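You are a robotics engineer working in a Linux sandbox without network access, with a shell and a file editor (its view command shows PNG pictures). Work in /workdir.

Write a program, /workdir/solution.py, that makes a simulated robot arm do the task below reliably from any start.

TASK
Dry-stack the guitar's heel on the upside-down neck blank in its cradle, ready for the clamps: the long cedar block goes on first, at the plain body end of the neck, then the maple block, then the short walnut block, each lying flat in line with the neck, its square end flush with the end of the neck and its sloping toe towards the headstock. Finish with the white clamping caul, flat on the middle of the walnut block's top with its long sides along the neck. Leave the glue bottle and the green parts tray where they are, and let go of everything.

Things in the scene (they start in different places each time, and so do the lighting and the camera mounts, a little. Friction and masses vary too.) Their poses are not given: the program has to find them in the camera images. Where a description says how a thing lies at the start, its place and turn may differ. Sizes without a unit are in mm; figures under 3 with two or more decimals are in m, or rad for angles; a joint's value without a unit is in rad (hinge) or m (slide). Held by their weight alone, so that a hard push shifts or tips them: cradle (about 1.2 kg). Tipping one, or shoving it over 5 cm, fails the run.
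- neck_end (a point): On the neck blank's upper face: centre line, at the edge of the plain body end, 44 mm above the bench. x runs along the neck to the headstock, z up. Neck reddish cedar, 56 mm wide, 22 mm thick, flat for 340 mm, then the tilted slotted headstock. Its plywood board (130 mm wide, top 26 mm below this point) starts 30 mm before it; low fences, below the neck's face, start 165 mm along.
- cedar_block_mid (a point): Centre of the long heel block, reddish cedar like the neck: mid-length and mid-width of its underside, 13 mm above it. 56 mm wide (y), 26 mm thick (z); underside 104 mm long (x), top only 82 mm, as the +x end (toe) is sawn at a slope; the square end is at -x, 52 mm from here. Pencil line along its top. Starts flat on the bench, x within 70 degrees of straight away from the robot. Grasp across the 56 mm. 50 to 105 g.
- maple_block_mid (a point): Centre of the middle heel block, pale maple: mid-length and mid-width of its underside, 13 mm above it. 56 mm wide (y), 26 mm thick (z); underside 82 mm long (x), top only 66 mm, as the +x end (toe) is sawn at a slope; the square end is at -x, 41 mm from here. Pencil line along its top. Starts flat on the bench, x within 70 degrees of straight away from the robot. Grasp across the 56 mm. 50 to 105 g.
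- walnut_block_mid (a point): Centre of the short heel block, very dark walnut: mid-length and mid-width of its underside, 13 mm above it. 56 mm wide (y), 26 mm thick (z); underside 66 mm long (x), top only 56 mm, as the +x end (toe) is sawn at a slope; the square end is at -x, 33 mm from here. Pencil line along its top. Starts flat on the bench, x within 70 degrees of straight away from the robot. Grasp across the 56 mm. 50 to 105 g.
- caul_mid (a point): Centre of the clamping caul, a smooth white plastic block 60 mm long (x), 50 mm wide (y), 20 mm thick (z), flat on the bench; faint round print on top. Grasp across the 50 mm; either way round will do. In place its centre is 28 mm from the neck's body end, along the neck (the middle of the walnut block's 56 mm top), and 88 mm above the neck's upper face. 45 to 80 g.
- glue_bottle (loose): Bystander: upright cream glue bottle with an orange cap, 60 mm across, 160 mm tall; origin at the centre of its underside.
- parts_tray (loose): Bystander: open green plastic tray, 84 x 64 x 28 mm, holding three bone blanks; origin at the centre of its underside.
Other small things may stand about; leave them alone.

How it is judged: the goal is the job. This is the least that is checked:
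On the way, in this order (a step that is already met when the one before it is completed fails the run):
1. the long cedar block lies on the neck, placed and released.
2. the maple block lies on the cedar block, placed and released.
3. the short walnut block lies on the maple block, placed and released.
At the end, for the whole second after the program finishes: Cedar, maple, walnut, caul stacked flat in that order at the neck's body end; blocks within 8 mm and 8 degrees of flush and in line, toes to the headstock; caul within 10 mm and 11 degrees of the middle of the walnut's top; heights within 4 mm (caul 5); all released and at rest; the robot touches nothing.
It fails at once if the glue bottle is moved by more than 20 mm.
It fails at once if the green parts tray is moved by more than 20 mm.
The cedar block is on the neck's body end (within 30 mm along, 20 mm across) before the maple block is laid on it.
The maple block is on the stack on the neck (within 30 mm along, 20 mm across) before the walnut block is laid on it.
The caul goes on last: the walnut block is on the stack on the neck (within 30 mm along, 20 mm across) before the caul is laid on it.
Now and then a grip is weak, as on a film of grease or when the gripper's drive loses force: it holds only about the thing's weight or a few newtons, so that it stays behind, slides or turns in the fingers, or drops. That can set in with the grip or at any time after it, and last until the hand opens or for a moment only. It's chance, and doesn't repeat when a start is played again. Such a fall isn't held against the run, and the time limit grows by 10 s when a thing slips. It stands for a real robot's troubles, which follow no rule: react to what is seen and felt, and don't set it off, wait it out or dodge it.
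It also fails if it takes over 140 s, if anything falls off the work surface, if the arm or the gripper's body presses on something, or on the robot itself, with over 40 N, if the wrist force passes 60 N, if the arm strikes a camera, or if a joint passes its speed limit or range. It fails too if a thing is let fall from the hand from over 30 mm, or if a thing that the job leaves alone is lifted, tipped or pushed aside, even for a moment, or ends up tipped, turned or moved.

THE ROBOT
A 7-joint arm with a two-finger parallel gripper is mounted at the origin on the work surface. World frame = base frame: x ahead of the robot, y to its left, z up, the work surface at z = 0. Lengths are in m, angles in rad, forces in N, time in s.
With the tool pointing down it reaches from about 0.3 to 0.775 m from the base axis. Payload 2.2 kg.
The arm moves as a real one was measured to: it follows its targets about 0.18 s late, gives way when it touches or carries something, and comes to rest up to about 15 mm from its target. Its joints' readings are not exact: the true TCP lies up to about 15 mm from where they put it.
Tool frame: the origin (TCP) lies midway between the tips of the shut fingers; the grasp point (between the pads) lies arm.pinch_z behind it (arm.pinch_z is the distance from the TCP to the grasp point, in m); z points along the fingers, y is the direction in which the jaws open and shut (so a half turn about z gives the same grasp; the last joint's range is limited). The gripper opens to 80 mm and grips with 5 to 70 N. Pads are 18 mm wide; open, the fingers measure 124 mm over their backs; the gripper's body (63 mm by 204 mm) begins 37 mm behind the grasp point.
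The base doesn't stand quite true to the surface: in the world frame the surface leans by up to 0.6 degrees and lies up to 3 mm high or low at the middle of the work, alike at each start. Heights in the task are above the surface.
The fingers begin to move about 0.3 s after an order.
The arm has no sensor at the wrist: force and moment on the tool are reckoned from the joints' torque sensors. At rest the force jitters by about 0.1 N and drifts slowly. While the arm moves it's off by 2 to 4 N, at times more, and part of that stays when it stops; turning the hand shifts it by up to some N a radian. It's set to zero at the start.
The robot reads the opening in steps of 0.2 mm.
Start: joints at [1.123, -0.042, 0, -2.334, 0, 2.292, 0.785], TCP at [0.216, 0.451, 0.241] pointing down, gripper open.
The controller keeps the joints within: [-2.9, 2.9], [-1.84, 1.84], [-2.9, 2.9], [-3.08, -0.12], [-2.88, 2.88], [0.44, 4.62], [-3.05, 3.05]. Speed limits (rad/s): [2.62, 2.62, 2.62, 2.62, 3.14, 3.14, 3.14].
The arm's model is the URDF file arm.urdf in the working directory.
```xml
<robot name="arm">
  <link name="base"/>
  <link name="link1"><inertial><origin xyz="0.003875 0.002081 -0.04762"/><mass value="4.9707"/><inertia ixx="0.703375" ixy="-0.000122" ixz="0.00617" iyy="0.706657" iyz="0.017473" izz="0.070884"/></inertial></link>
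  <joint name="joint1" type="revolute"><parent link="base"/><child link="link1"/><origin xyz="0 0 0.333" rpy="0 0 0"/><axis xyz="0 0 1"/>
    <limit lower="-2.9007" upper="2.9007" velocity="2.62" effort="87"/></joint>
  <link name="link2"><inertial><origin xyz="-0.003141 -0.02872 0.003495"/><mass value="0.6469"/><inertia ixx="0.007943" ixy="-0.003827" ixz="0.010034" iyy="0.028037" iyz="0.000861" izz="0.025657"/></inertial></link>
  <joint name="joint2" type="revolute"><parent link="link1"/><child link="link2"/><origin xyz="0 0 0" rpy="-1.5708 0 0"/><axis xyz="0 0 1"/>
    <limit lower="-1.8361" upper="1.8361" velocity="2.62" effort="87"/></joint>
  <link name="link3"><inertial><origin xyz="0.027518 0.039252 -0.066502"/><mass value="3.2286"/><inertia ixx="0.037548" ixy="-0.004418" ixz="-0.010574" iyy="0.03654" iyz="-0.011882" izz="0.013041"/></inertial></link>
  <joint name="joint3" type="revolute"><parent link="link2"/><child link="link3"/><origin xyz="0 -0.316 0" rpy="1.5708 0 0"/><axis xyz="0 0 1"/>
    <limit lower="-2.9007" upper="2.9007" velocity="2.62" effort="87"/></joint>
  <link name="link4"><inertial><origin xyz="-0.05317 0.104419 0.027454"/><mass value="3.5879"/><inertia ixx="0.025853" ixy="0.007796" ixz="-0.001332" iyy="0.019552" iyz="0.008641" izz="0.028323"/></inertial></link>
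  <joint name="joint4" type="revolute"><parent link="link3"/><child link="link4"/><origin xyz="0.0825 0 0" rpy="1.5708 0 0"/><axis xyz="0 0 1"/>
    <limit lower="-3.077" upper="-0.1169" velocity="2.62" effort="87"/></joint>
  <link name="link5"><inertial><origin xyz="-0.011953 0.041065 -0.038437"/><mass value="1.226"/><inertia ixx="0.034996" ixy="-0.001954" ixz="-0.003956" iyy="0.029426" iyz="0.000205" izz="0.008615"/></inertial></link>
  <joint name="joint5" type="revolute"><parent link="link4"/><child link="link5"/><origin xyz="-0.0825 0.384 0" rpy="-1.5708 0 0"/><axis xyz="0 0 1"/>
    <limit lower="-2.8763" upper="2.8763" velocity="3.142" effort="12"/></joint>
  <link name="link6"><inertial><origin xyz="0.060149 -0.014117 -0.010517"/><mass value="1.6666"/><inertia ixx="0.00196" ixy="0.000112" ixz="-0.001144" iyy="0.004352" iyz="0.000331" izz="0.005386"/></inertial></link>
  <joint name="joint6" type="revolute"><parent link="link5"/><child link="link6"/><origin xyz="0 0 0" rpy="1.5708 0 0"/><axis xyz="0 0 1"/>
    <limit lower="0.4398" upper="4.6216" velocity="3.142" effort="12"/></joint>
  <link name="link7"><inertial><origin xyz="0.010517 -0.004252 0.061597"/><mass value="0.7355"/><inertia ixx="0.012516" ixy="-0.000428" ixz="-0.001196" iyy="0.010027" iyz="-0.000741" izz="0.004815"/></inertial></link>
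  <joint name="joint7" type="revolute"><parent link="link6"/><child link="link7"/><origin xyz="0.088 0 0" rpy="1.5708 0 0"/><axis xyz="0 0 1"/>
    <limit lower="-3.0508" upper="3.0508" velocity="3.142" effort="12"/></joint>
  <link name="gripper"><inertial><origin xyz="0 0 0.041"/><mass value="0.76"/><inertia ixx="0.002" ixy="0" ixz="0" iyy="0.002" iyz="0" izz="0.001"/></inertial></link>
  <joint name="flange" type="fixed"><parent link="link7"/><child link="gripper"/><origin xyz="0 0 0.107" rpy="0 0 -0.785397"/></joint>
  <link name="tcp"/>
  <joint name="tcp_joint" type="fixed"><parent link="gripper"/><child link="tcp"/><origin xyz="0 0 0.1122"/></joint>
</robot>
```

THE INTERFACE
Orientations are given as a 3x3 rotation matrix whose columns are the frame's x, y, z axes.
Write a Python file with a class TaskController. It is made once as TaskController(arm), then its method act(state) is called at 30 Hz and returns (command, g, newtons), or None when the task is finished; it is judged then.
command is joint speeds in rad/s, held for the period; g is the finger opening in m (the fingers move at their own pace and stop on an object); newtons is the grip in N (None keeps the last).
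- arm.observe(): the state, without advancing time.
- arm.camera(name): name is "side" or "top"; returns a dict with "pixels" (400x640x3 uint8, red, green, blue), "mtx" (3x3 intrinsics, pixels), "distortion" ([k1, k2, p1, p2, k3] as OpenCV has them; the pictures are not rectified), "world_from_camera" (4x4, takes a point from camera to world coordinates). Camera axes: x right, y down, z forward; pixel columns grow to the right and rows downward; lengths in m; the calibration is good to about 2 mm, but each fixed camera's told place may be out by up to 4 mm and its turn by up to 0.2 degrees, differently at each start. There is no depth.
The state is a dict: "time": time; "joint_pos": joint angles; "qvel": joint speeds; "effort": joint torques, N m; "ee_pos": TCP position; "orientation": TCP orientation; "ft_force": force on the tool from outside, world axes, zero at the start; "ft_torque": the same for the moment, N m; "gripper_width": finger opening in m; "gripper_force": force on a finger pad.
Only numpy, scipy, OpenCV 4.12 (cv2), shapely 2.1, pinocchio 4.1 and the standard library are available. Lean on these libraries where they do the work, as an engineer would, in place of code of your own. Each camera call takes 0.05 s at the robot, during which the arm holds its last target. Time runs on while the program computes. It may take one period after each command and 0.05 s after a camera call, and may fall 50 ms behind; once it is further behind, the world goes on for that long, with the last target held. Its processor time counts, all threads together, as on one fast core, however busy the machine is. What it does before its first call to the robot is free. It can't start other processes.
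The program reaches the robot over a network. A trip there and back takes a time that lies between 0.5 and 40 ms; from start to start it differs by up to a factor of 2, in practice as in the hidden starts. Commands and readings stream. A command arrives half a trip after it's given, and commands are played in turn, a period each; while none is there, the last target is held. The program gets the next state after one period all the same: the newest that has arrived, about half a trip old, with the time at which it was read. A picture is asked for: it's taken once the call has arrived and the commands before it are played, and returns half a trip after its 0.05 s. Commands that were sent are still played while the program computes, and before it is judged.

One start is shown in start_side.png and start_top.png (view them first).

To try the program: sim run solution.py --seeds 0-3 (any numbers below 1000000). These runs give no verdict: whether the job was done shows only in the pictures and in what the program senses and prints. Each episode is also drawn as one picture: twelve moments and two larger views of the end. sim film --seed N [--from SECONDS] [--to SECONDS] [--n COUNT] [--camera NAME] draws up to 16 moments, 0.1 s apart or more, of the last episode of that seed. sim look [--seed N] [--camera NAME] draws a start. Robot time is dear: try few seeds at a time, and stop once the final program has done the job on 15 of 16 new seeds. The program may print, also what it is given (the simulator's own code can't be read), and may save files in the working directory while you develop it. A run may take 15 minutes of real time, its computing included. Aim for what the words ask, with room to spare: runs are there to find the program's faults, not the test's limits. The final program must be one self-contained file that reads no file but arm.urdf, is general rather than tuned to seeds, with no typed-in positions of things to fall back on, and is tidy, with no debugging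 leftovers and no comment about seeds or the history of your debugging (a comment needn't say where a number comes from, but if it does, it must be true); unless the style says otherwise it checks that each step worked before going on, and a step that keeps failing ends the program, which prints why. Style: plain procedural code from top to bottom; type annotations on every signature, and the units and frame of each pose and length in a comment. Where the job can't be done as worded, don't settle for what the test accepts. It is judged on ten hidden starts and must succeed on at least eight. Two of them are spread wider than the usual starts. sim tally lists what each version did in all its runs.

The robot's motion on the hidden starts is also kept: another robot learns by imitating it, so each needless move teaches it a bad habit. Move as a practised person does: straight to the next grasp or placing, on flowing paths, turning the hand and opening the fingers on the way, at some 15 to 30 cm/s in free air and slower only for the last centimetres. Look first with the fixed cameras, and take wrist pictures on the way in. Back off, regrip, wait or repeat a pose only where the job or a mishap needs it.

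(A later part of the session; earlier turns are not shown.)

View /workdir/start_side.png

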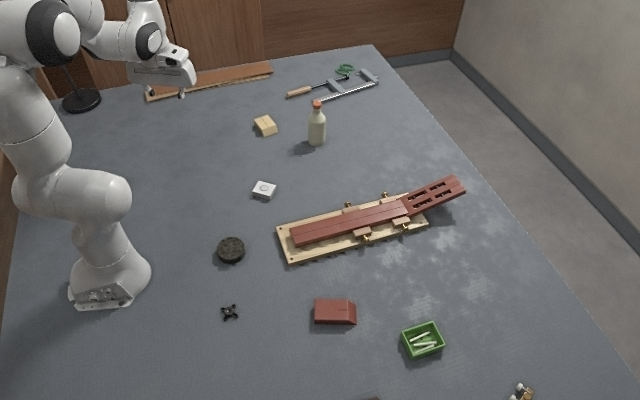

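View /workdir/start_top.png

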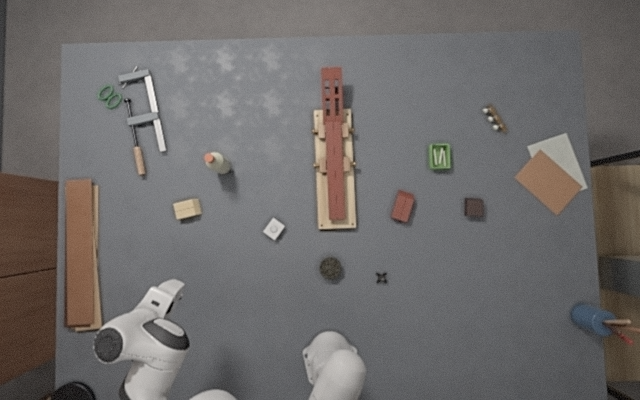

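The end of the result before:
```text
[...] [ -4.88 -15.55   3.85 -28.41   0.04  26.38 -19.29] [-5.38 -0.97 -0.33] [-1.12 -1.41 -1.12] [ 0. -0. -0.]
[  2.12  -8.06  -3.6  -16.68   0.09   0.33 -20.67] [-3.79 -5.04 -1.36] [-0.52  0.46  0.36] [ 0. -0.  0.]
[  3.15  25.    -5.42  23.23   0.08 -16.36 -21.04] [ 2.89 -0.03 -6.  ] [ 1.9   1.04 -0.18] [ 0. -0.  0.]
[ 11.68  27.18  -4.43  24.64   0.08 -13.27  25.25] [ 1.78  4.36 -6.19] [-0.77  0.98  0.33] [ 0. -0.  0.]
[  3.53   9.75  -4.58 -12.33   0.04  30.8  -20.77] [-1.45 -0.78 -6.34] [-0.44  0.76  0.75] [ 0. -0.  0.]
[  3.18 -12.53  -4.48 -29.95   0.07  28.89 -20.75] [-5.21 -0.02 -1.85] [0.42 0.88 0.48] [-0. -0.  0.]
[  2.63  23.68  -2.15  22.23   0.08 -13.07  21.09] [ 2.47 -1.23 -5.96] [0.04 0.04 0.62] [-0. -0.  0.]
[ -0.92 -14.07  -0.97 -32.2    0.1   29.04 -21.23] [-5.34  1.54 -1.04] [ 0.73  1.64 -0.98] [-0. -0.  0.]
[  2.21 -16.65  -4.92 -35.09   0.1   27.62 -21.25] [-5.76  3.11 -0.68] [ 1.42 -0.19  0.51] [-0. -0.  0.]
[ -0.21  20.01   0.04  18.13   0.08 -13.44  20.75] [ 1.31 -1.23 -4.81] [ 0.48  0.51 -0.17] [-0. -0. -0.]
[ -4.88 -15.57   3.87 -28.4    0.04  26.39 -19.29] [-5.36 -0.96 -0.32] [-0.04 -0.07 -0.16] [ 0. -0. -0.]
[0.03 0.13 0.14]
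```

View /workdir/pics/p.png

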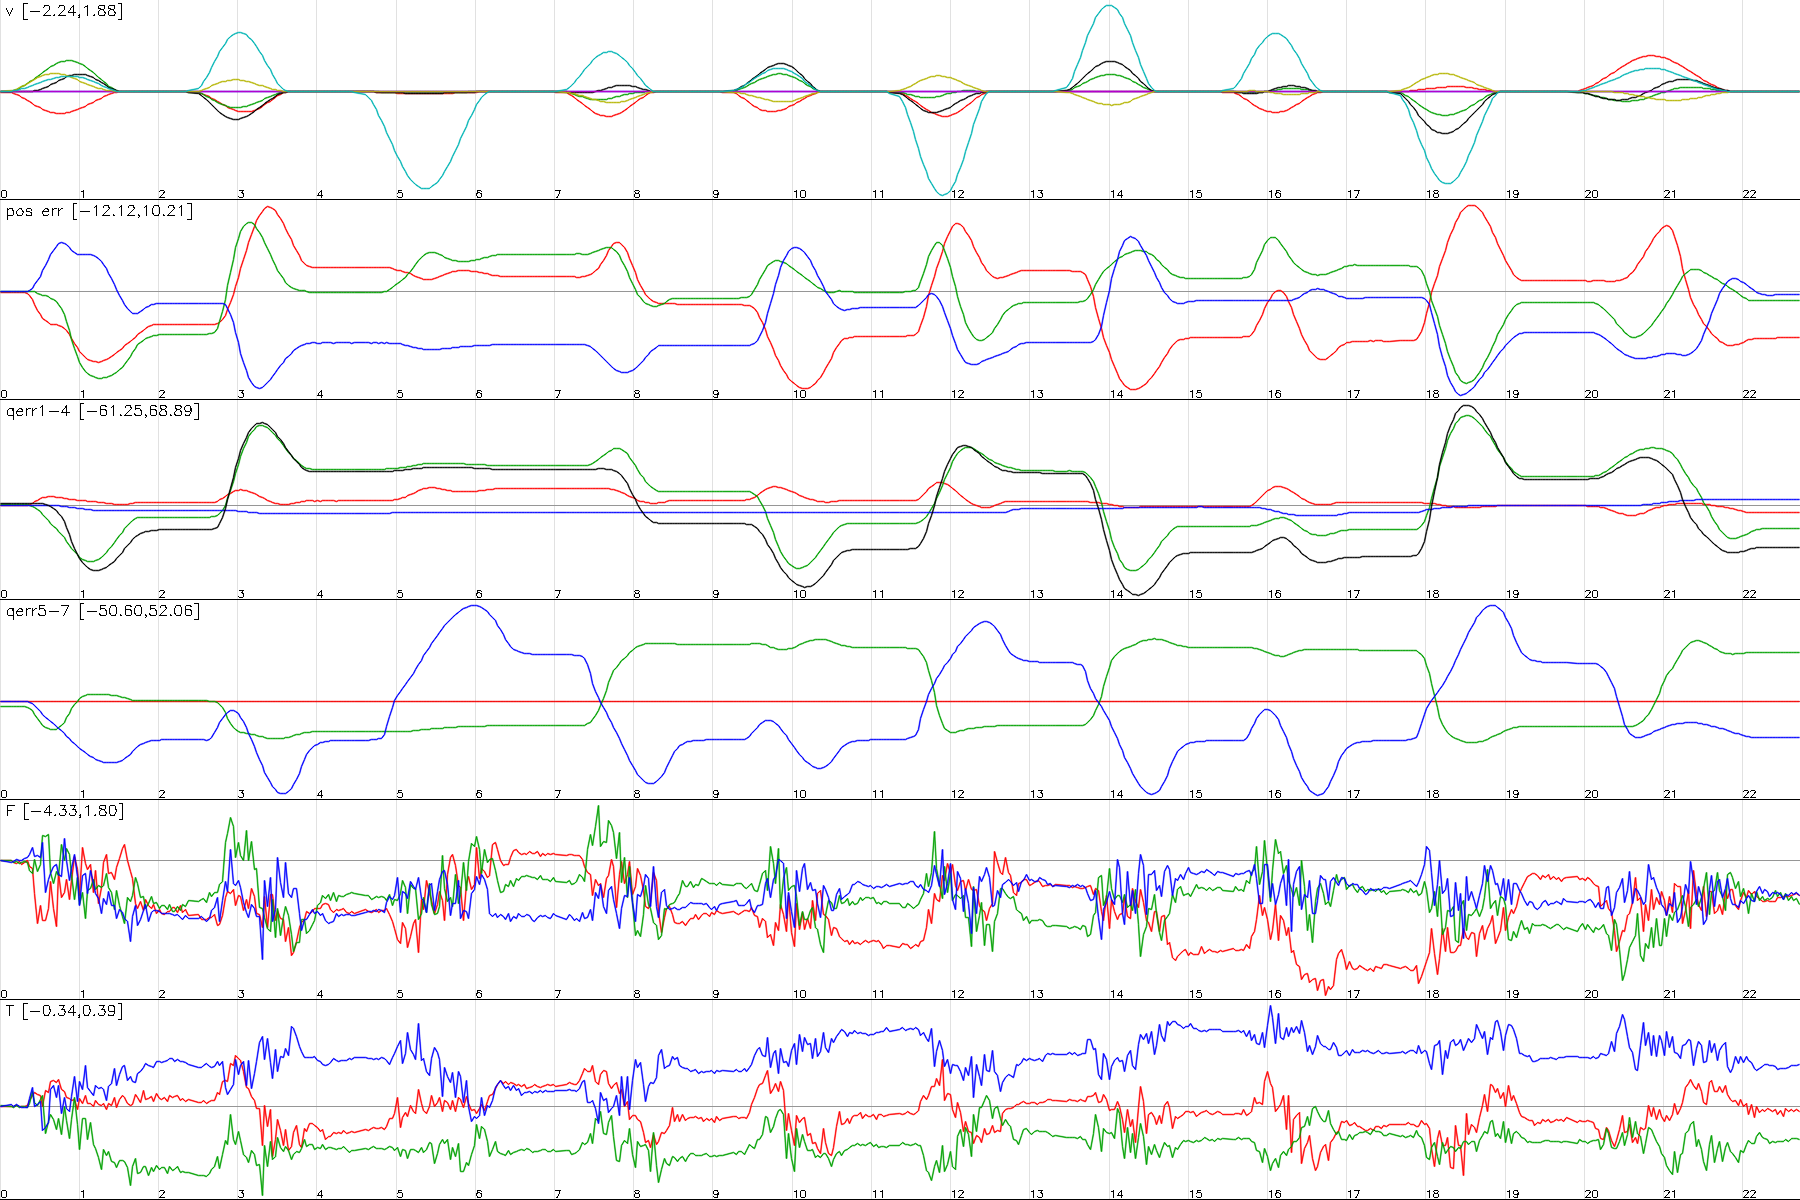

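```bash
cd /workdir; cat > dev/dyn.py <<'E'
from c import *
from tour import *
from scipy.optimize import least_squares
shots,log=L('t9')
t=np.array([s['time'] for q,s in log]);Q=np.array([q for q,s in log]);A=np.array([s['joint_pos'] for q,s in log])
V=np.gradient(A,t,axis=0);Ac=np.gradient(V,t,axis=0)
J=np.array([pin.computeFrameJacobian(M,D,q,F,pin.LOCAL_WORLD_ALIGNED).copy() for q in A])
I=np.array([pin.rnea(M,D,q,v,a).copy()-pin.rnea(M,D,q,0*v,0*a) for q,v,a in zip(A,V,Ac)])
Kq=np.array([40,30,50,25,35,25,10.]);Dq=np.array([4,6,5,5,3,2,1.])
m=np.abs(V)>.02
def res(x):
    e=np.array([np.interp(t-x[0],t,q) for q in Q.T]).T-A
    g=lambda k,e:np.einsum('nij,i,nik,nk->nj',J,np.repeat(k,3),J,e)
    r=Kq*e+g(x[1:3],e)-g(x[3:5],V)-x[5:12]*V-x[12:19]*np.sign(V)-x[19:26]-I*x[26]-x[27]*Ac
    return r*m
x0=np.r_[.05,750,15,37,2,Dq,np.ones(7)*.5,np.zeros(7),1,.1]
r=least_squares(lambda x:np.r_[res(x).ravel(),(x-x0)*1e-4],x0,x_scale='jac',loss='soft_l1',f_scale=.1);x=r.x
print(x[0]*1e3,x[1:5],x[5:12],x[12:19],x[19:26],x[26:],np.sqrt((res(x)**2).sum(0)/(m.sum(0)+1e-9)),sep='\n')
E
python3 dev/dyn.py
python3 - <<'E'
import sys;sys.path.append('dev')
from c import *
shots,log=L('t9');ims=[]
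for n in('side','top'):
  for sh in shots[:9]:
        st=sh['st'];c=sh[n]
        u=proj(c,np.array([[0,0,-.3]])@st['orientation'].T+st['ee_pos'])
        k=4;A=np.array([[k,0,160-k*u[0,0]],[0,k,160-k*u[0,1]]])
        im=cv2.warpAffine(c['pixels'][:,:,::-1].copy(),A,(320,320),flags=cv2.INTER_CUBIC);cv2.circle(im,(160,160),2,(0,0,255));ims.append(im)
cv2.imwrite('pics/z.png',tile(ims,6))
E
```

View /workdir/pics/z.png

```text
97.0120850237641
[155.4   11.53  11.65   1.57]
[4.85 4.92 5.   5.24 3.   1.99 1.06]
[0.48 0.79 0.5  0.69 0.5  0.59 0.44]
[-0.25 -0.45  0.    0.34 -0.   -0.06 -0.01]
[0.6  0.05]
[0.08 0.12 0.   0.16 0.   0.09 0.02]
```

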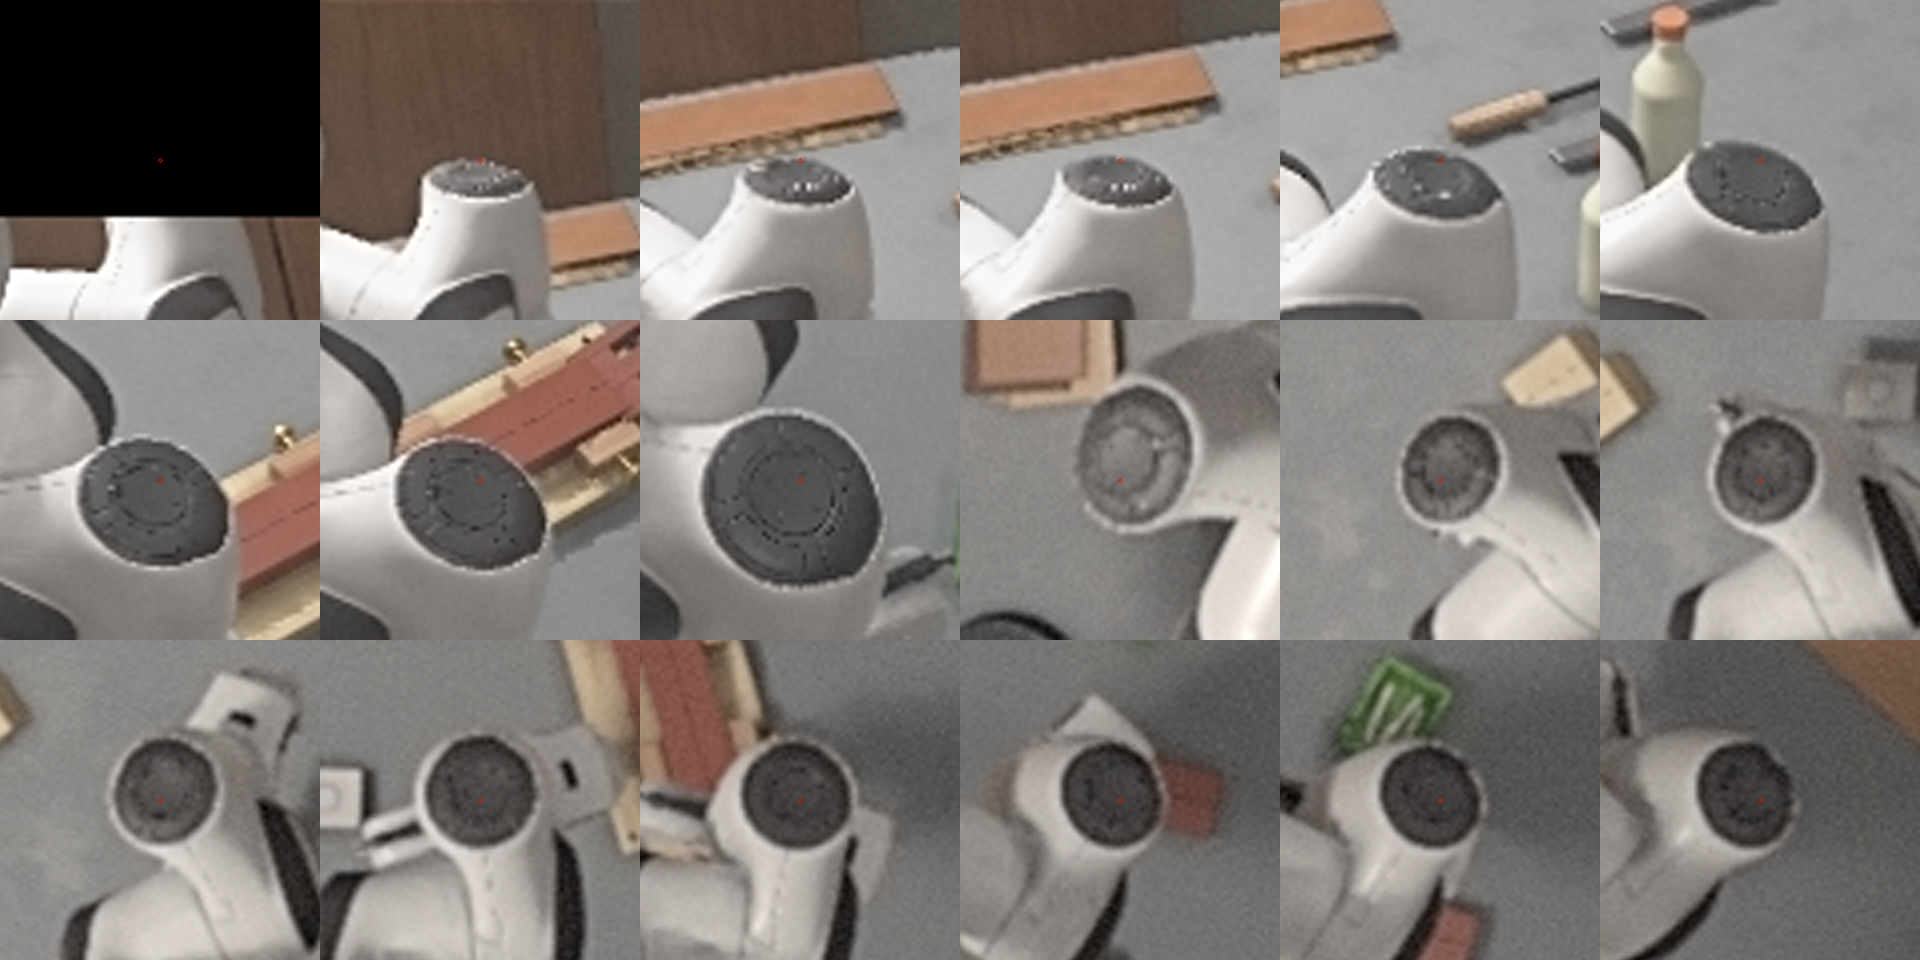

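```bash
cd /workdir; cat > dev/ba.py <<'E'
from c import *
from tour import M,D,F,pin
from scipy.optimize import least_squares
from scipy.ndimage import map_coordinates,gaussian_filter1d
def frames(q):
    pin.framesForwardKinematics(M,D,q);return D.oMi[6].homogeneous.copy(),D.oMf[F].homogeneous.copy()
def pj(c,P,d):
    T=c['world_from_camera'];R=pin.exp3(d[3:])@T[:3,:3];X=(P-T[:3,3]-d[:3])@R;x=X[:,:2]/X[:,2:]
    x=x*(1+c['distortion'][0]*(x**2).sum(1,keepdims=True));return x*c['mtx'][0,0]+c['mtx'][:2,2]
a=np.linspace(0,2*np.pi,36,endpoint=False)
def ring(g): return np.c_[g[0]+g[3]*np.cos(a),g[1]+g[4]*np.cos(a)+g[9]*np.cos(2*a),g[2]+g[5]*np.sin(a)]
tr=lambda T,P:P@T[:3,:3].T+T[:3,3]
def pred(c,q,g,x,n):
    T6,T=frames(q+x[:7]);d=x[7:13] if n=='top' else x[13:19]
    return pj(c,tr(T6,ring(g)),d),pj(c,tr(T,g[None,6:9]),d)[0]
def meas(c,u,r,rng):
    G=c['pixels'].astype(np.float32).mean(2)
    tg=np.roll(u,-1,0)-np.roll(u,1,0);n=np.c_[tg[:,1],-tg[:,0]];n/=np.linalg.norm(n,axis=1)[:,None];n*=np.sign(((u-u.mean(0))*n).sum(1))[:,None]
    s=np.arange(-rng,rng+.01,.1);P=u[:,None]+s[None,:,None]*n[:,None]
    f=lambda P:map_coordinates(G,[P[...,1],P[...,0]],order=1,cval=np.nan)
    d=gaussian_filter1d(f(P+.7*n[:,None])-f(P-.7*n[:,None]),3,axis=1);k=np.nan_to_num(d).argmax(1);ok=(d.max(1)>20)&(k>0)&(k<len(s)-1)
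    E=P[np.arange(len(u)),k]
    x,y=np.round(r).astype(int);m=None
    if 16<x<620 and 16<y<380:
        p=G[y-15:y+16,x-15:x+16];cl=cv2.morphologyEx(p,cv2.MORPH_CLOSE,np.ones((9,9)));b=1-p/cl
        N,lab,stt,cen=cv2.connectedComponentsWithStats((b>.4).astype(np.uint8))
        best=rng+1
        for i in range(1,N):
            w=cv2.dilate((lab==i).astype(np.uint8),np.ones((3,3)))*np.clip(b-.2,0,.4);mm=cv2.moments(w);cc=np.array([mm['m10'],mm['m01']])/mm['m00']+[x-15,y-15]
            if 8<stt[i,4]<90 and max(stt[i,2:4])<15 and np.linalg.norm(cc-r)<best:best=np.linalg.norm(cc-r);m=cc
    return E,n,ok,m
if __name__=='__main__':
  S={k:L(k)[0] for k in('t9','t10')}
  g=np.array([.088,.078,0,.033,0,.033,0,.06,-.145,0]);X=np.zeros((len(S),19))
  sg=np.r_[[.01]*7,([.0023]*3+[.0015]*3)*2]
  for rng in(6,4,3,2,2):
    O=[(i,sh[n],sh['st']['joint_pos'],n) for i,k in enumerate(S) for sh in S[k] for n in('top','side')]
    Z=[meas(c,*pred(c,q,g,X[i],n),rng) for i,c,q,n in O]
    def res(p,sp=False):
        g=p[:10];X=p[10:].reshape(-1,19);r1=[];r2=[]
        for (i,c,q,n),(E,nn,ok,m) in zip(O,Z):
            u,r=pred(c,q,g,X[i],n);r1.append(((u-E)*nn).sum(1)[ok])
            if m is not None:r2.append(r-m)
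        if sp:return np.concatenate(r1),np.array(r2)
        return np.r_[np.concatenate(r1)/.6,np.concatenate(r2)/.25,(X/sg).ravel(),g[[2,6]]/1e-4]
    r=least_squares(res,np.r_[g,X.ravel()],loss='soft_l1',x_scale=.01);g=r.x[:10];X=r.x[10:].reshape(-1,19)
    r1,r2=res(r.x,1);print(len(r1),np.median(abs(r1)),len(r2),np.median(abs(r2)))
  print(g*1e3);print(X*1e3);print(np.sqrt(np.diag(np.linalg.inv(r.jac.T@r.jac)))[:29]*1e3);print(r2.T)
  for sh in S['t9']:
    q=sh['st']['joint_pos'];print(frames(q)[1][:3,3],*[(frames(q+x[:7])[1]-frames(q)[1])[:3,3]*1e3 for x in X])
  x=np.r_[X[:,:7].mean(0),np.zeros(12)]
  for s in range(16):
    d=L(f's{s}');o=[]
    for n in('top','side'):
        u,r=pred(d[n][0],d['st']['joint_pos'],g,x,n);m=meas(d[n][0],u,r,6)[3];o.append(None if m is None else m-r)
    print(s,*o)
E
python3 dev/ba.py
```

```text
1381 0.2060506734772526 35 0.12363163739875915
1477 0.18238772846726653 32 0.08688853364022009
1479 0.19853278586516937 32 0.09241106918904052
1475 0.19748190607874772 32 0.08798027405133269
1476 0.19859894089817157 32 0.08708148712145203
[  88.76   72.28   -0.     33.77   -7.71   32.86   -0.     58.2  -151.8    -0.34]
[[-1.02  8.53  5.58 -5.93 24.28 -8.7   0.76 -3.97 -1.51  0.76 -0.    0.58  2.32  1.3  -0.32  1.57 -1.77 -0.35 -2.44]
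 [-3.45  8.04  5.81 -6.14 25.81 -7.22  0.34 -0.17  2.4   1.68 -2.27  0.02  1.06  0.14 -2.69 -2.98 -0.94 -0.78 -1.21]]
[0.92 2.04 0.1  0.09 0.29 0.08 0.1  0.23 2.14 0.15 3.08 1.83 2.51 1.68 3.65 7.77 6.17 1.29 1.21 1.65 0.88 1.38 2.08 1.52 0.91 1.66 0.86 1.18 2.08]
[[-0.31 -0.13  0.13 -0.09  0.23 -0.31  0.05  0.   -0.04 -0.01  0.01  0.01 -0.01 -0.22  0.01  0.03  0.08 -0.07  0.01 -0.07  0.34 -0.03  0.13 -0.03  0.03  0.1   0.07  0.08 -0.22 -0.04 -0.04  0.07]
 [-0.05  0.14  0.2   0.1   0.28 -0.13 -0.24  0.14 -0.1  -0.19  0.07  0.06  0.11  0.13  0.2  -0.17  0.09  0.16  0.05  0.14  0.35  0.   -0.1   0.03 -0.14 -0.12  0.09  0.03 -0.19  0.04 -0.   -0.17]]
[0.22 0.45 0.24] [-6.64 -2.58 -7.48] [-5.67 -2.71 -7.2 ]
[0.42 0.39 0.08] [-7.92 -1.99 -7.69] [-6.85 -2.6  -7.37]
[0.42 0.22 0.07] [-7.82 -0.99 -6.56] [-7.04 -1.73 -6.28]
[0.42 0.2  0.07] [-7.8  -0.89 -6.48] [-7.05 -1.64 -6.19]
[0.48 0.05 0.12] [-7.05  2.41 -6.9 ] [-6.62  1.45 -6.61]
[ 0.57 -0.1   0.13] [-5.64  5.46 -8.  ] [-5.51  4.25 -7.67]
[ 0.45 -0.25  0.07] [-4.8   6.41 -7.02] [-5.02  5.29 -6.72]
[ 0.54 -0.3   0.08] [-3.96  7.26 -8.26] [-4.25  5.98 -7.91]
[ 0.44 -0.45  0.08] [-1.64  8.15 -8.37] [-2.29  6.99 -8.02]
[ 0.35 -0.3   0.08] [-3.96  6.75 -6.41] [-4.34  5.77 -6.14]
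[0.47 0.05 0.13] [-6.98  2.42 -6.89] [-6.55  1.47 -6.6 ]
0 [-0.69 -1.53] [-0.34  0.03]
1 [-2.19  1.29] [0.83 0.89]
2 [-0.31 -1.57] None
3 [ 0.6  -0.18] [1.02 1.15]
4 [0.47 0.3 ] [-1.13  0.22]
5 [-0.01  0.02] [-0.92 -0.38]
6 [0.81 1.29] [ 0.47 -0.39]
7 [1.3  1.18] [-1.3   0.02]
8 [ 0.38 -0.35] [0.23 1.21]
9 [-0.41 -2.11] [-1.66 -0.18]
10 [ 0.26 -0.59] [-0.91 -1.96]
11 [0.25 2.08] [-0.46 -1.06]
12 [-0.43 -0.53] [-2.45 -0.04]
13 [-0.69 -0.42] [-1.06 -0.38]
14 [-1.28  1.47] [-0.55  1.08]
15 [-0.78  0.42] [-0.27  0.3 ]
```

```bash
cd /workdir; python3 - <<'E'
import sys;sys.path.append('dev')
from c import *
ims=[]
for s in(1,2,9,12,13,15):
    I=np.mean([c['pixels'] for c in L(f's{s}')['top']],0).astype(np.float32)
    b=np.median(I[100:300,150:500].reshape(-1,3),0);print(b)
    N=cv2.GaussianBlur(I/b,(0,0),.7);g=N.mean(2)
    for f,k in(((N[...,0]-N[...,1])/g,.6),((N[...,1]-N[...,2])/g,.3),(np.log(g),1)):
        ims.append(cv2.resize(cv2.applyColorMap(np.clip(128+127*f/k,0,255).astype(np.uint8),cv2.COLORMAP_JET)[90:290,130:530],None,fx=1.4,fy=1.4))
cv2.imwrite('pics/z.png',tile(ims,3))
P={1:[(283,232),(412,208),(225,191),(442,190),(326,269),(283,170),(305,185),(203,154)],13:[(184,200),(452,202),(416,221),(254,235),(328,268),(325,205),(306,215),(204,148)],2:[(200,186),(394,203),(465,223),(249,206),(323,270),(315,190),(295,205),(194,142)],15:[(265,221),(462,206),(374,188),(208,222),(326,268),(322,160),(305,165),(215,143)],12:[(430,236),(266,230),(179,205),(419,209),(319,270),(288,175),(272,185),(186,138)]}
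for s in P:
    I=np.mean([c['pixels'] for c in L(f's{s}')['top']],0).astype(np.float32)
    N=cv2.GaussianBlur(I/np.median(I[100:300,150:500].reshape(-1,3),0),(0,0),1.5);g=N.mean(2)
    print(s,*[np.array([(N[y,x,0]-N[y,x,1])/g[y,x],(N[y,x,1]-N[y,x,2])/g[y,x],np.log(g[y,x])]) for x,y in P[s]])
E
```

View /workdir/pics/z.png

```text
[122.67 120.67 120.33]
[114.67 110.67 113.  ]
[125.33 122.33 120.  ]
[123.   120.   120.67]
[116.   112.67 117.67]
[127.33 123.   125.33]
1 [ 0.44  0.1  -0.21] [0.09 0.18 0.21] [ 0.17  0.06 -0.5 ] [-0.01  0.02  0.35] [ 0.05  0.14 -0.4 ] [ 0.46  0.1  -0.02] [0.07 0.16 0.38] [0.32 0.17 0.24]
13 [0.07 0.06 0.46] [0.07 0.21 0.21] [ 0.12  0.07 -0.51] [-0.02  0.05  0.44] [ 0.03  0.14 -0.58] [ 0.43  0.13 -0.17] [0.12 0.17 0.25] [0.27 0.17 0.21]
2 [0.25 0.07 0.22] [0.08 0.2  0.32] [ 0.18  0.07 -0.57] [-0.02  0.03  0.54] [ 0.03  0.14 -0.53] [ 0.49  0.12 -0.11] [0.08 0.17 0.43] [0.24 0.16 0.15]
15 [ 0.37  0.09 -0.13] [0.06 0.17 0.4 ] [ 0.07  0.05 -0.13] [-0.01  0.03  0.35] [ 0.01  0.1  -0.41] [ 0.37  0.1  -0.05] [0.1  0.15 0.18] [0.33 0.16 0.09]
12 [0.36 0.08 0.02] [0.08 0.18 0.29] [ 0.12  0.04 -0.43] [-0.01  0.01  0.49] [ 0.03  0.12 -0.48] [ 0.46  0.1  -0.18] [ 0.12  0.18 -0.05] [0.32 0.17 0.13]
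```

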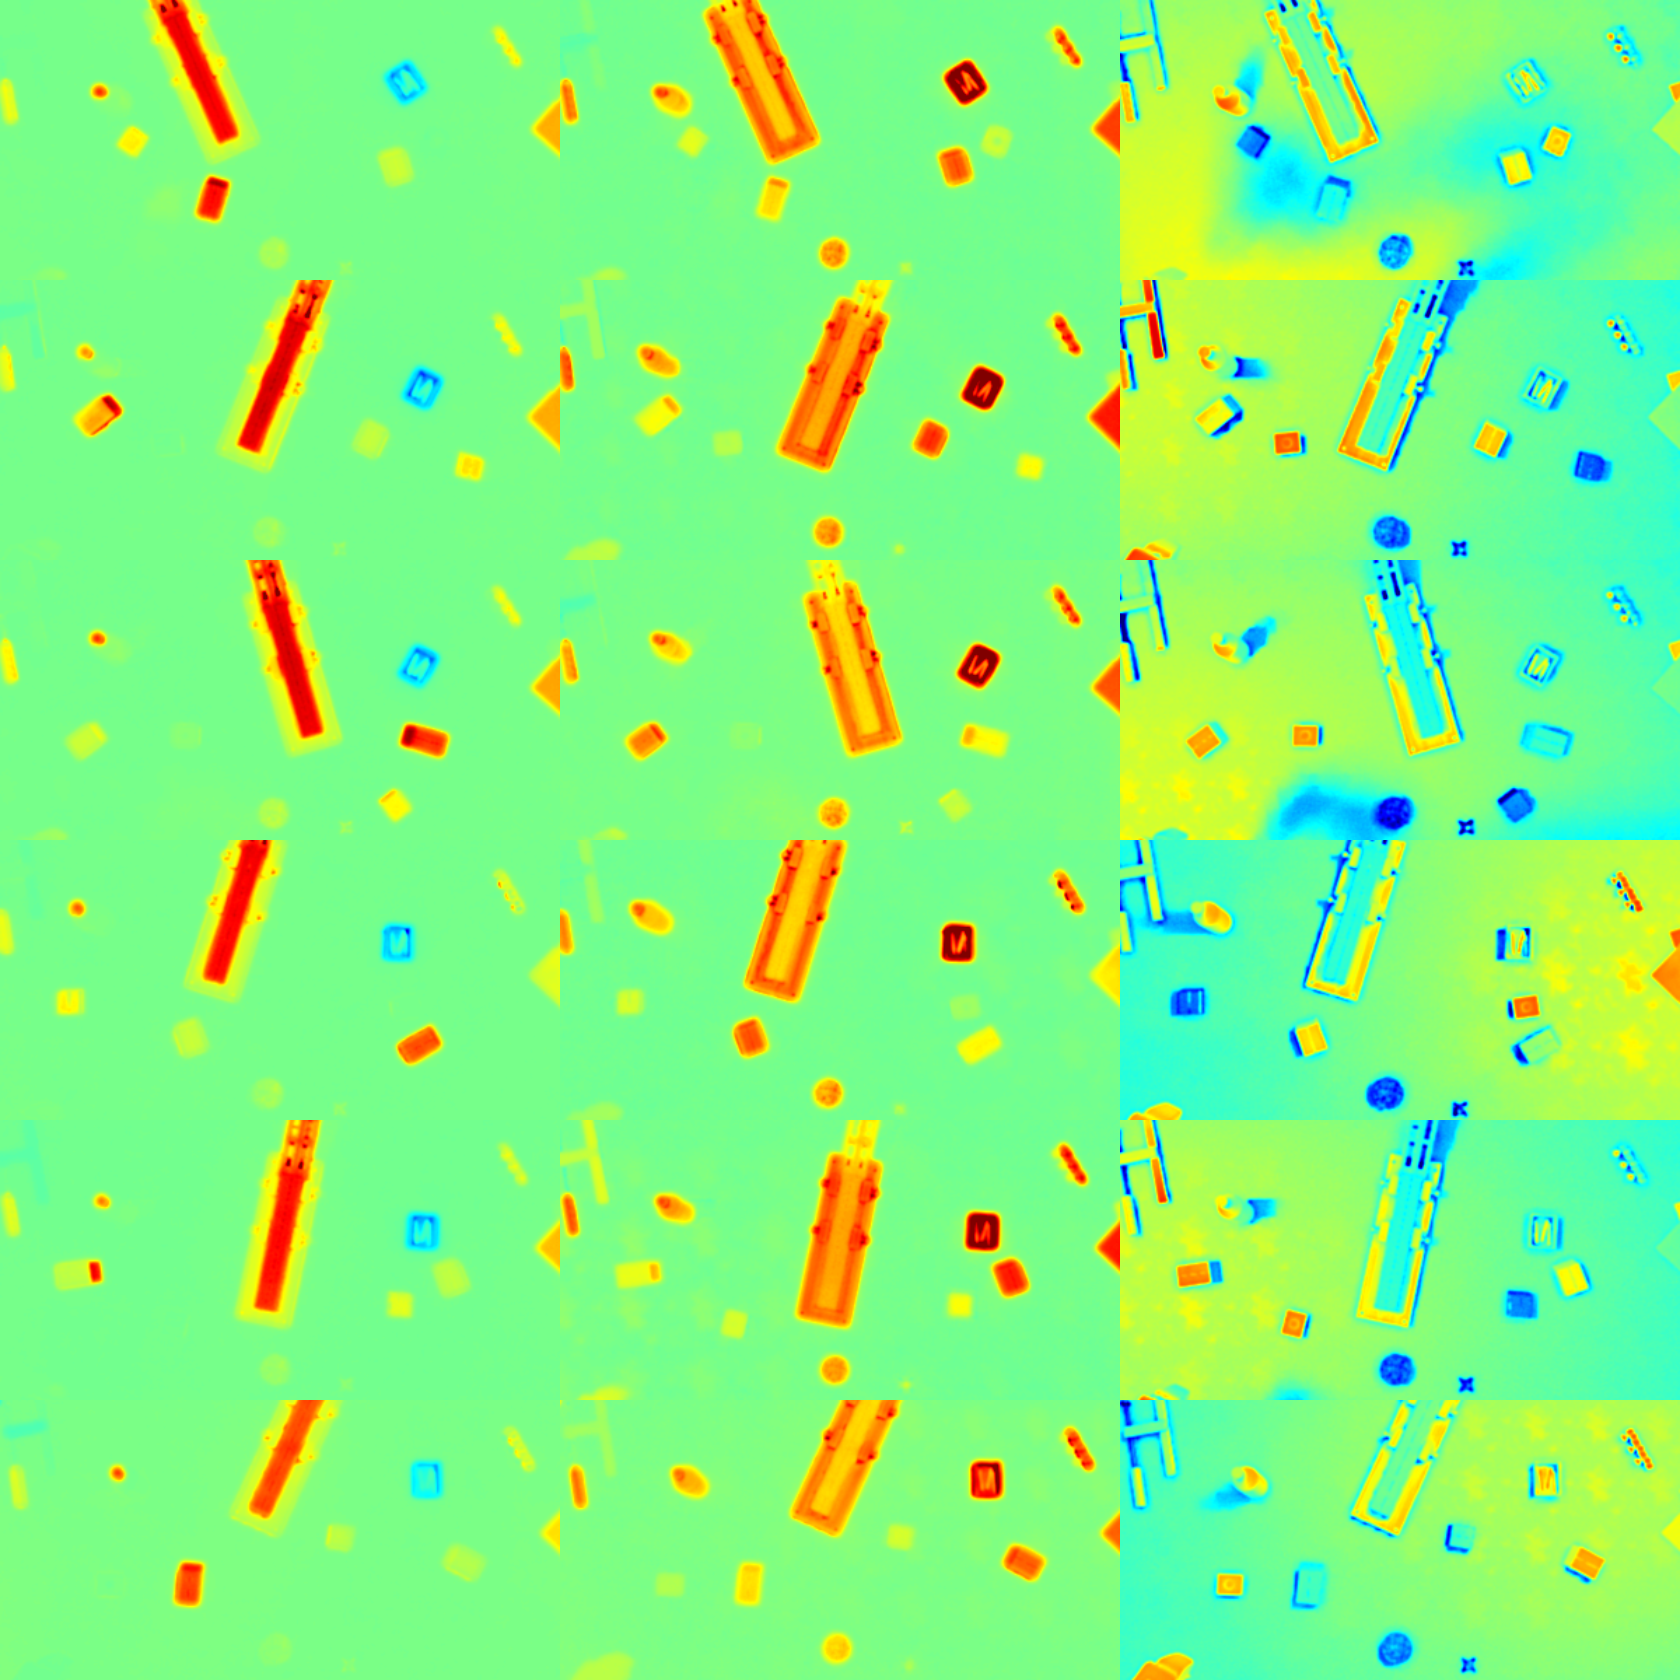

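```bash
cd /workdir; cat > dev/dyn2.py <<'E'
from c import *
from tour import *
from scipy.optimize import least_squares
shots,log=L('t9')
t=np.array([s['time'] for q,s in log]);Q=np.array([q for q,s in log]);A=np.array([s['joint_pos'] for q,s in log])
V=np.gradient(A,t,axis=0);Ac=np.gradient(V,t,axis=0)
J=np.array([pin.computeFrameJacobian(M,D,q,F,pin.LOCAL_WORLD_ALIGNED).copy() for q in A])
MM=np.array([pin.crba(M,D,q).copy() for q in A])
C=np.array([pin.rnea(M,D,q,v,0*v).copy()-pin.rnea(M,D,q,0*v,0*v) for q,v in zip(A,V)])
Jp=np.einsum('nij,nik->njk',J[:,:3],J[:,:3]);Jr=np.einsum('nij,nik->njk',J[:,3:],J[:,3:])
Kq=np.array([40,30,50,25,35,25,10.]);Dq=np.array([4,6,5,5,3,2,1.]);h=1/150;T=np.arange(t[0],t[-1],h);I7=np.eye(7)
def sim(X):
    B=len(X);q=np.tile(A[0],(B,1));v=0*q;out=[];f=0*q
    U=np.array([[np.interp(T-x[0],t,c) for c in Q.T] for x in X]);e=lambda i:X[:,i,None,None]
    for k,tt in enumerate(T):
        i=np.searchsorted(t,tt);K=np.diag(Kq)+e(1)*Jp[i]+e(2)*Jr[i];Dm=e(3)*Jp[i]+e(4)*Jr[i]+X[:,5:12,None]*I7;Mi=MM[i]+e(26)*I7
        W=np.linalg.inv(Mi+h*Dm);v0=np.einsum('bij,bj->bi',W,np.einsum('bij,bj->bi',Mi,v)+h*(np.einsum('bij,bj->bi',K,U[:,:,k]-q)-X[:,19:26]))
        for _ in range(4):
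            for j in range(7):f[:,j]=np.clip(f[:,j]-(v0[:,j]/h+(W[:,j]*f).sum(1))/W[:,j,j],-X[:,12+j],X[:,12+j])
        v=v0+h*np.einsum('bij,bj->bi',W,f);out.append(q);q=q+h*v
    O=np.array(out);return np.array([[np.interp(t,T,O[:,b,j]) for j in range(7)] for b in range(B)]).transpose(0,2,1)-A
x0=np.r_[.09,400,15,37,2,Dq,.6,1,.8,1,.6,.6,.5,np.zeros(7),.1];sc=np.r_[.02,200,5,10,1,np.ones(7),np.ones(14)*.5,.1]
def R(X):
    e=sim(X);return np.c_[e.reshape(len(X),-1)*300,np.einsum('nij,bnj->bni',J[:,:3],e).reshape(len(X),-1)*1e3,(X-x0)/sc]
def jac(x):
    r=R(np.vstack([x,x+np.diag(sc*.02)]));return ((r[1:]-r[0])/(sc*.02)[:,None]).T
x=least_squares(lambda x:R(x[None])[0],x0,jac,x_scale=sc,max_nfev=25).x
print(x[0]*1e3,x[1:5],x[5:12],x[12:19],x[19:26],x[26:],sim(x[None])[0].std(0)*1e3,sep='\n')
E
time python3 dev/dyn2.py
```

```text
90.98798236504885
[350.98  21.76  37.51   3.08]
[3.87 5.52 5.8  5.41 3.4  1.91 0.99]
[0.73 1.11 1.48 0.82 0.55 0.62 0.62]
[-0.37 -0.87  0.73  0.7  -0.06  0.09 -0.01]
[0.07]
[2.5  1.49 2.88 1.77 0.13 2.25 1.13]

real	0m58.739s
user	1m4.003s
sys	0m0.368s
```

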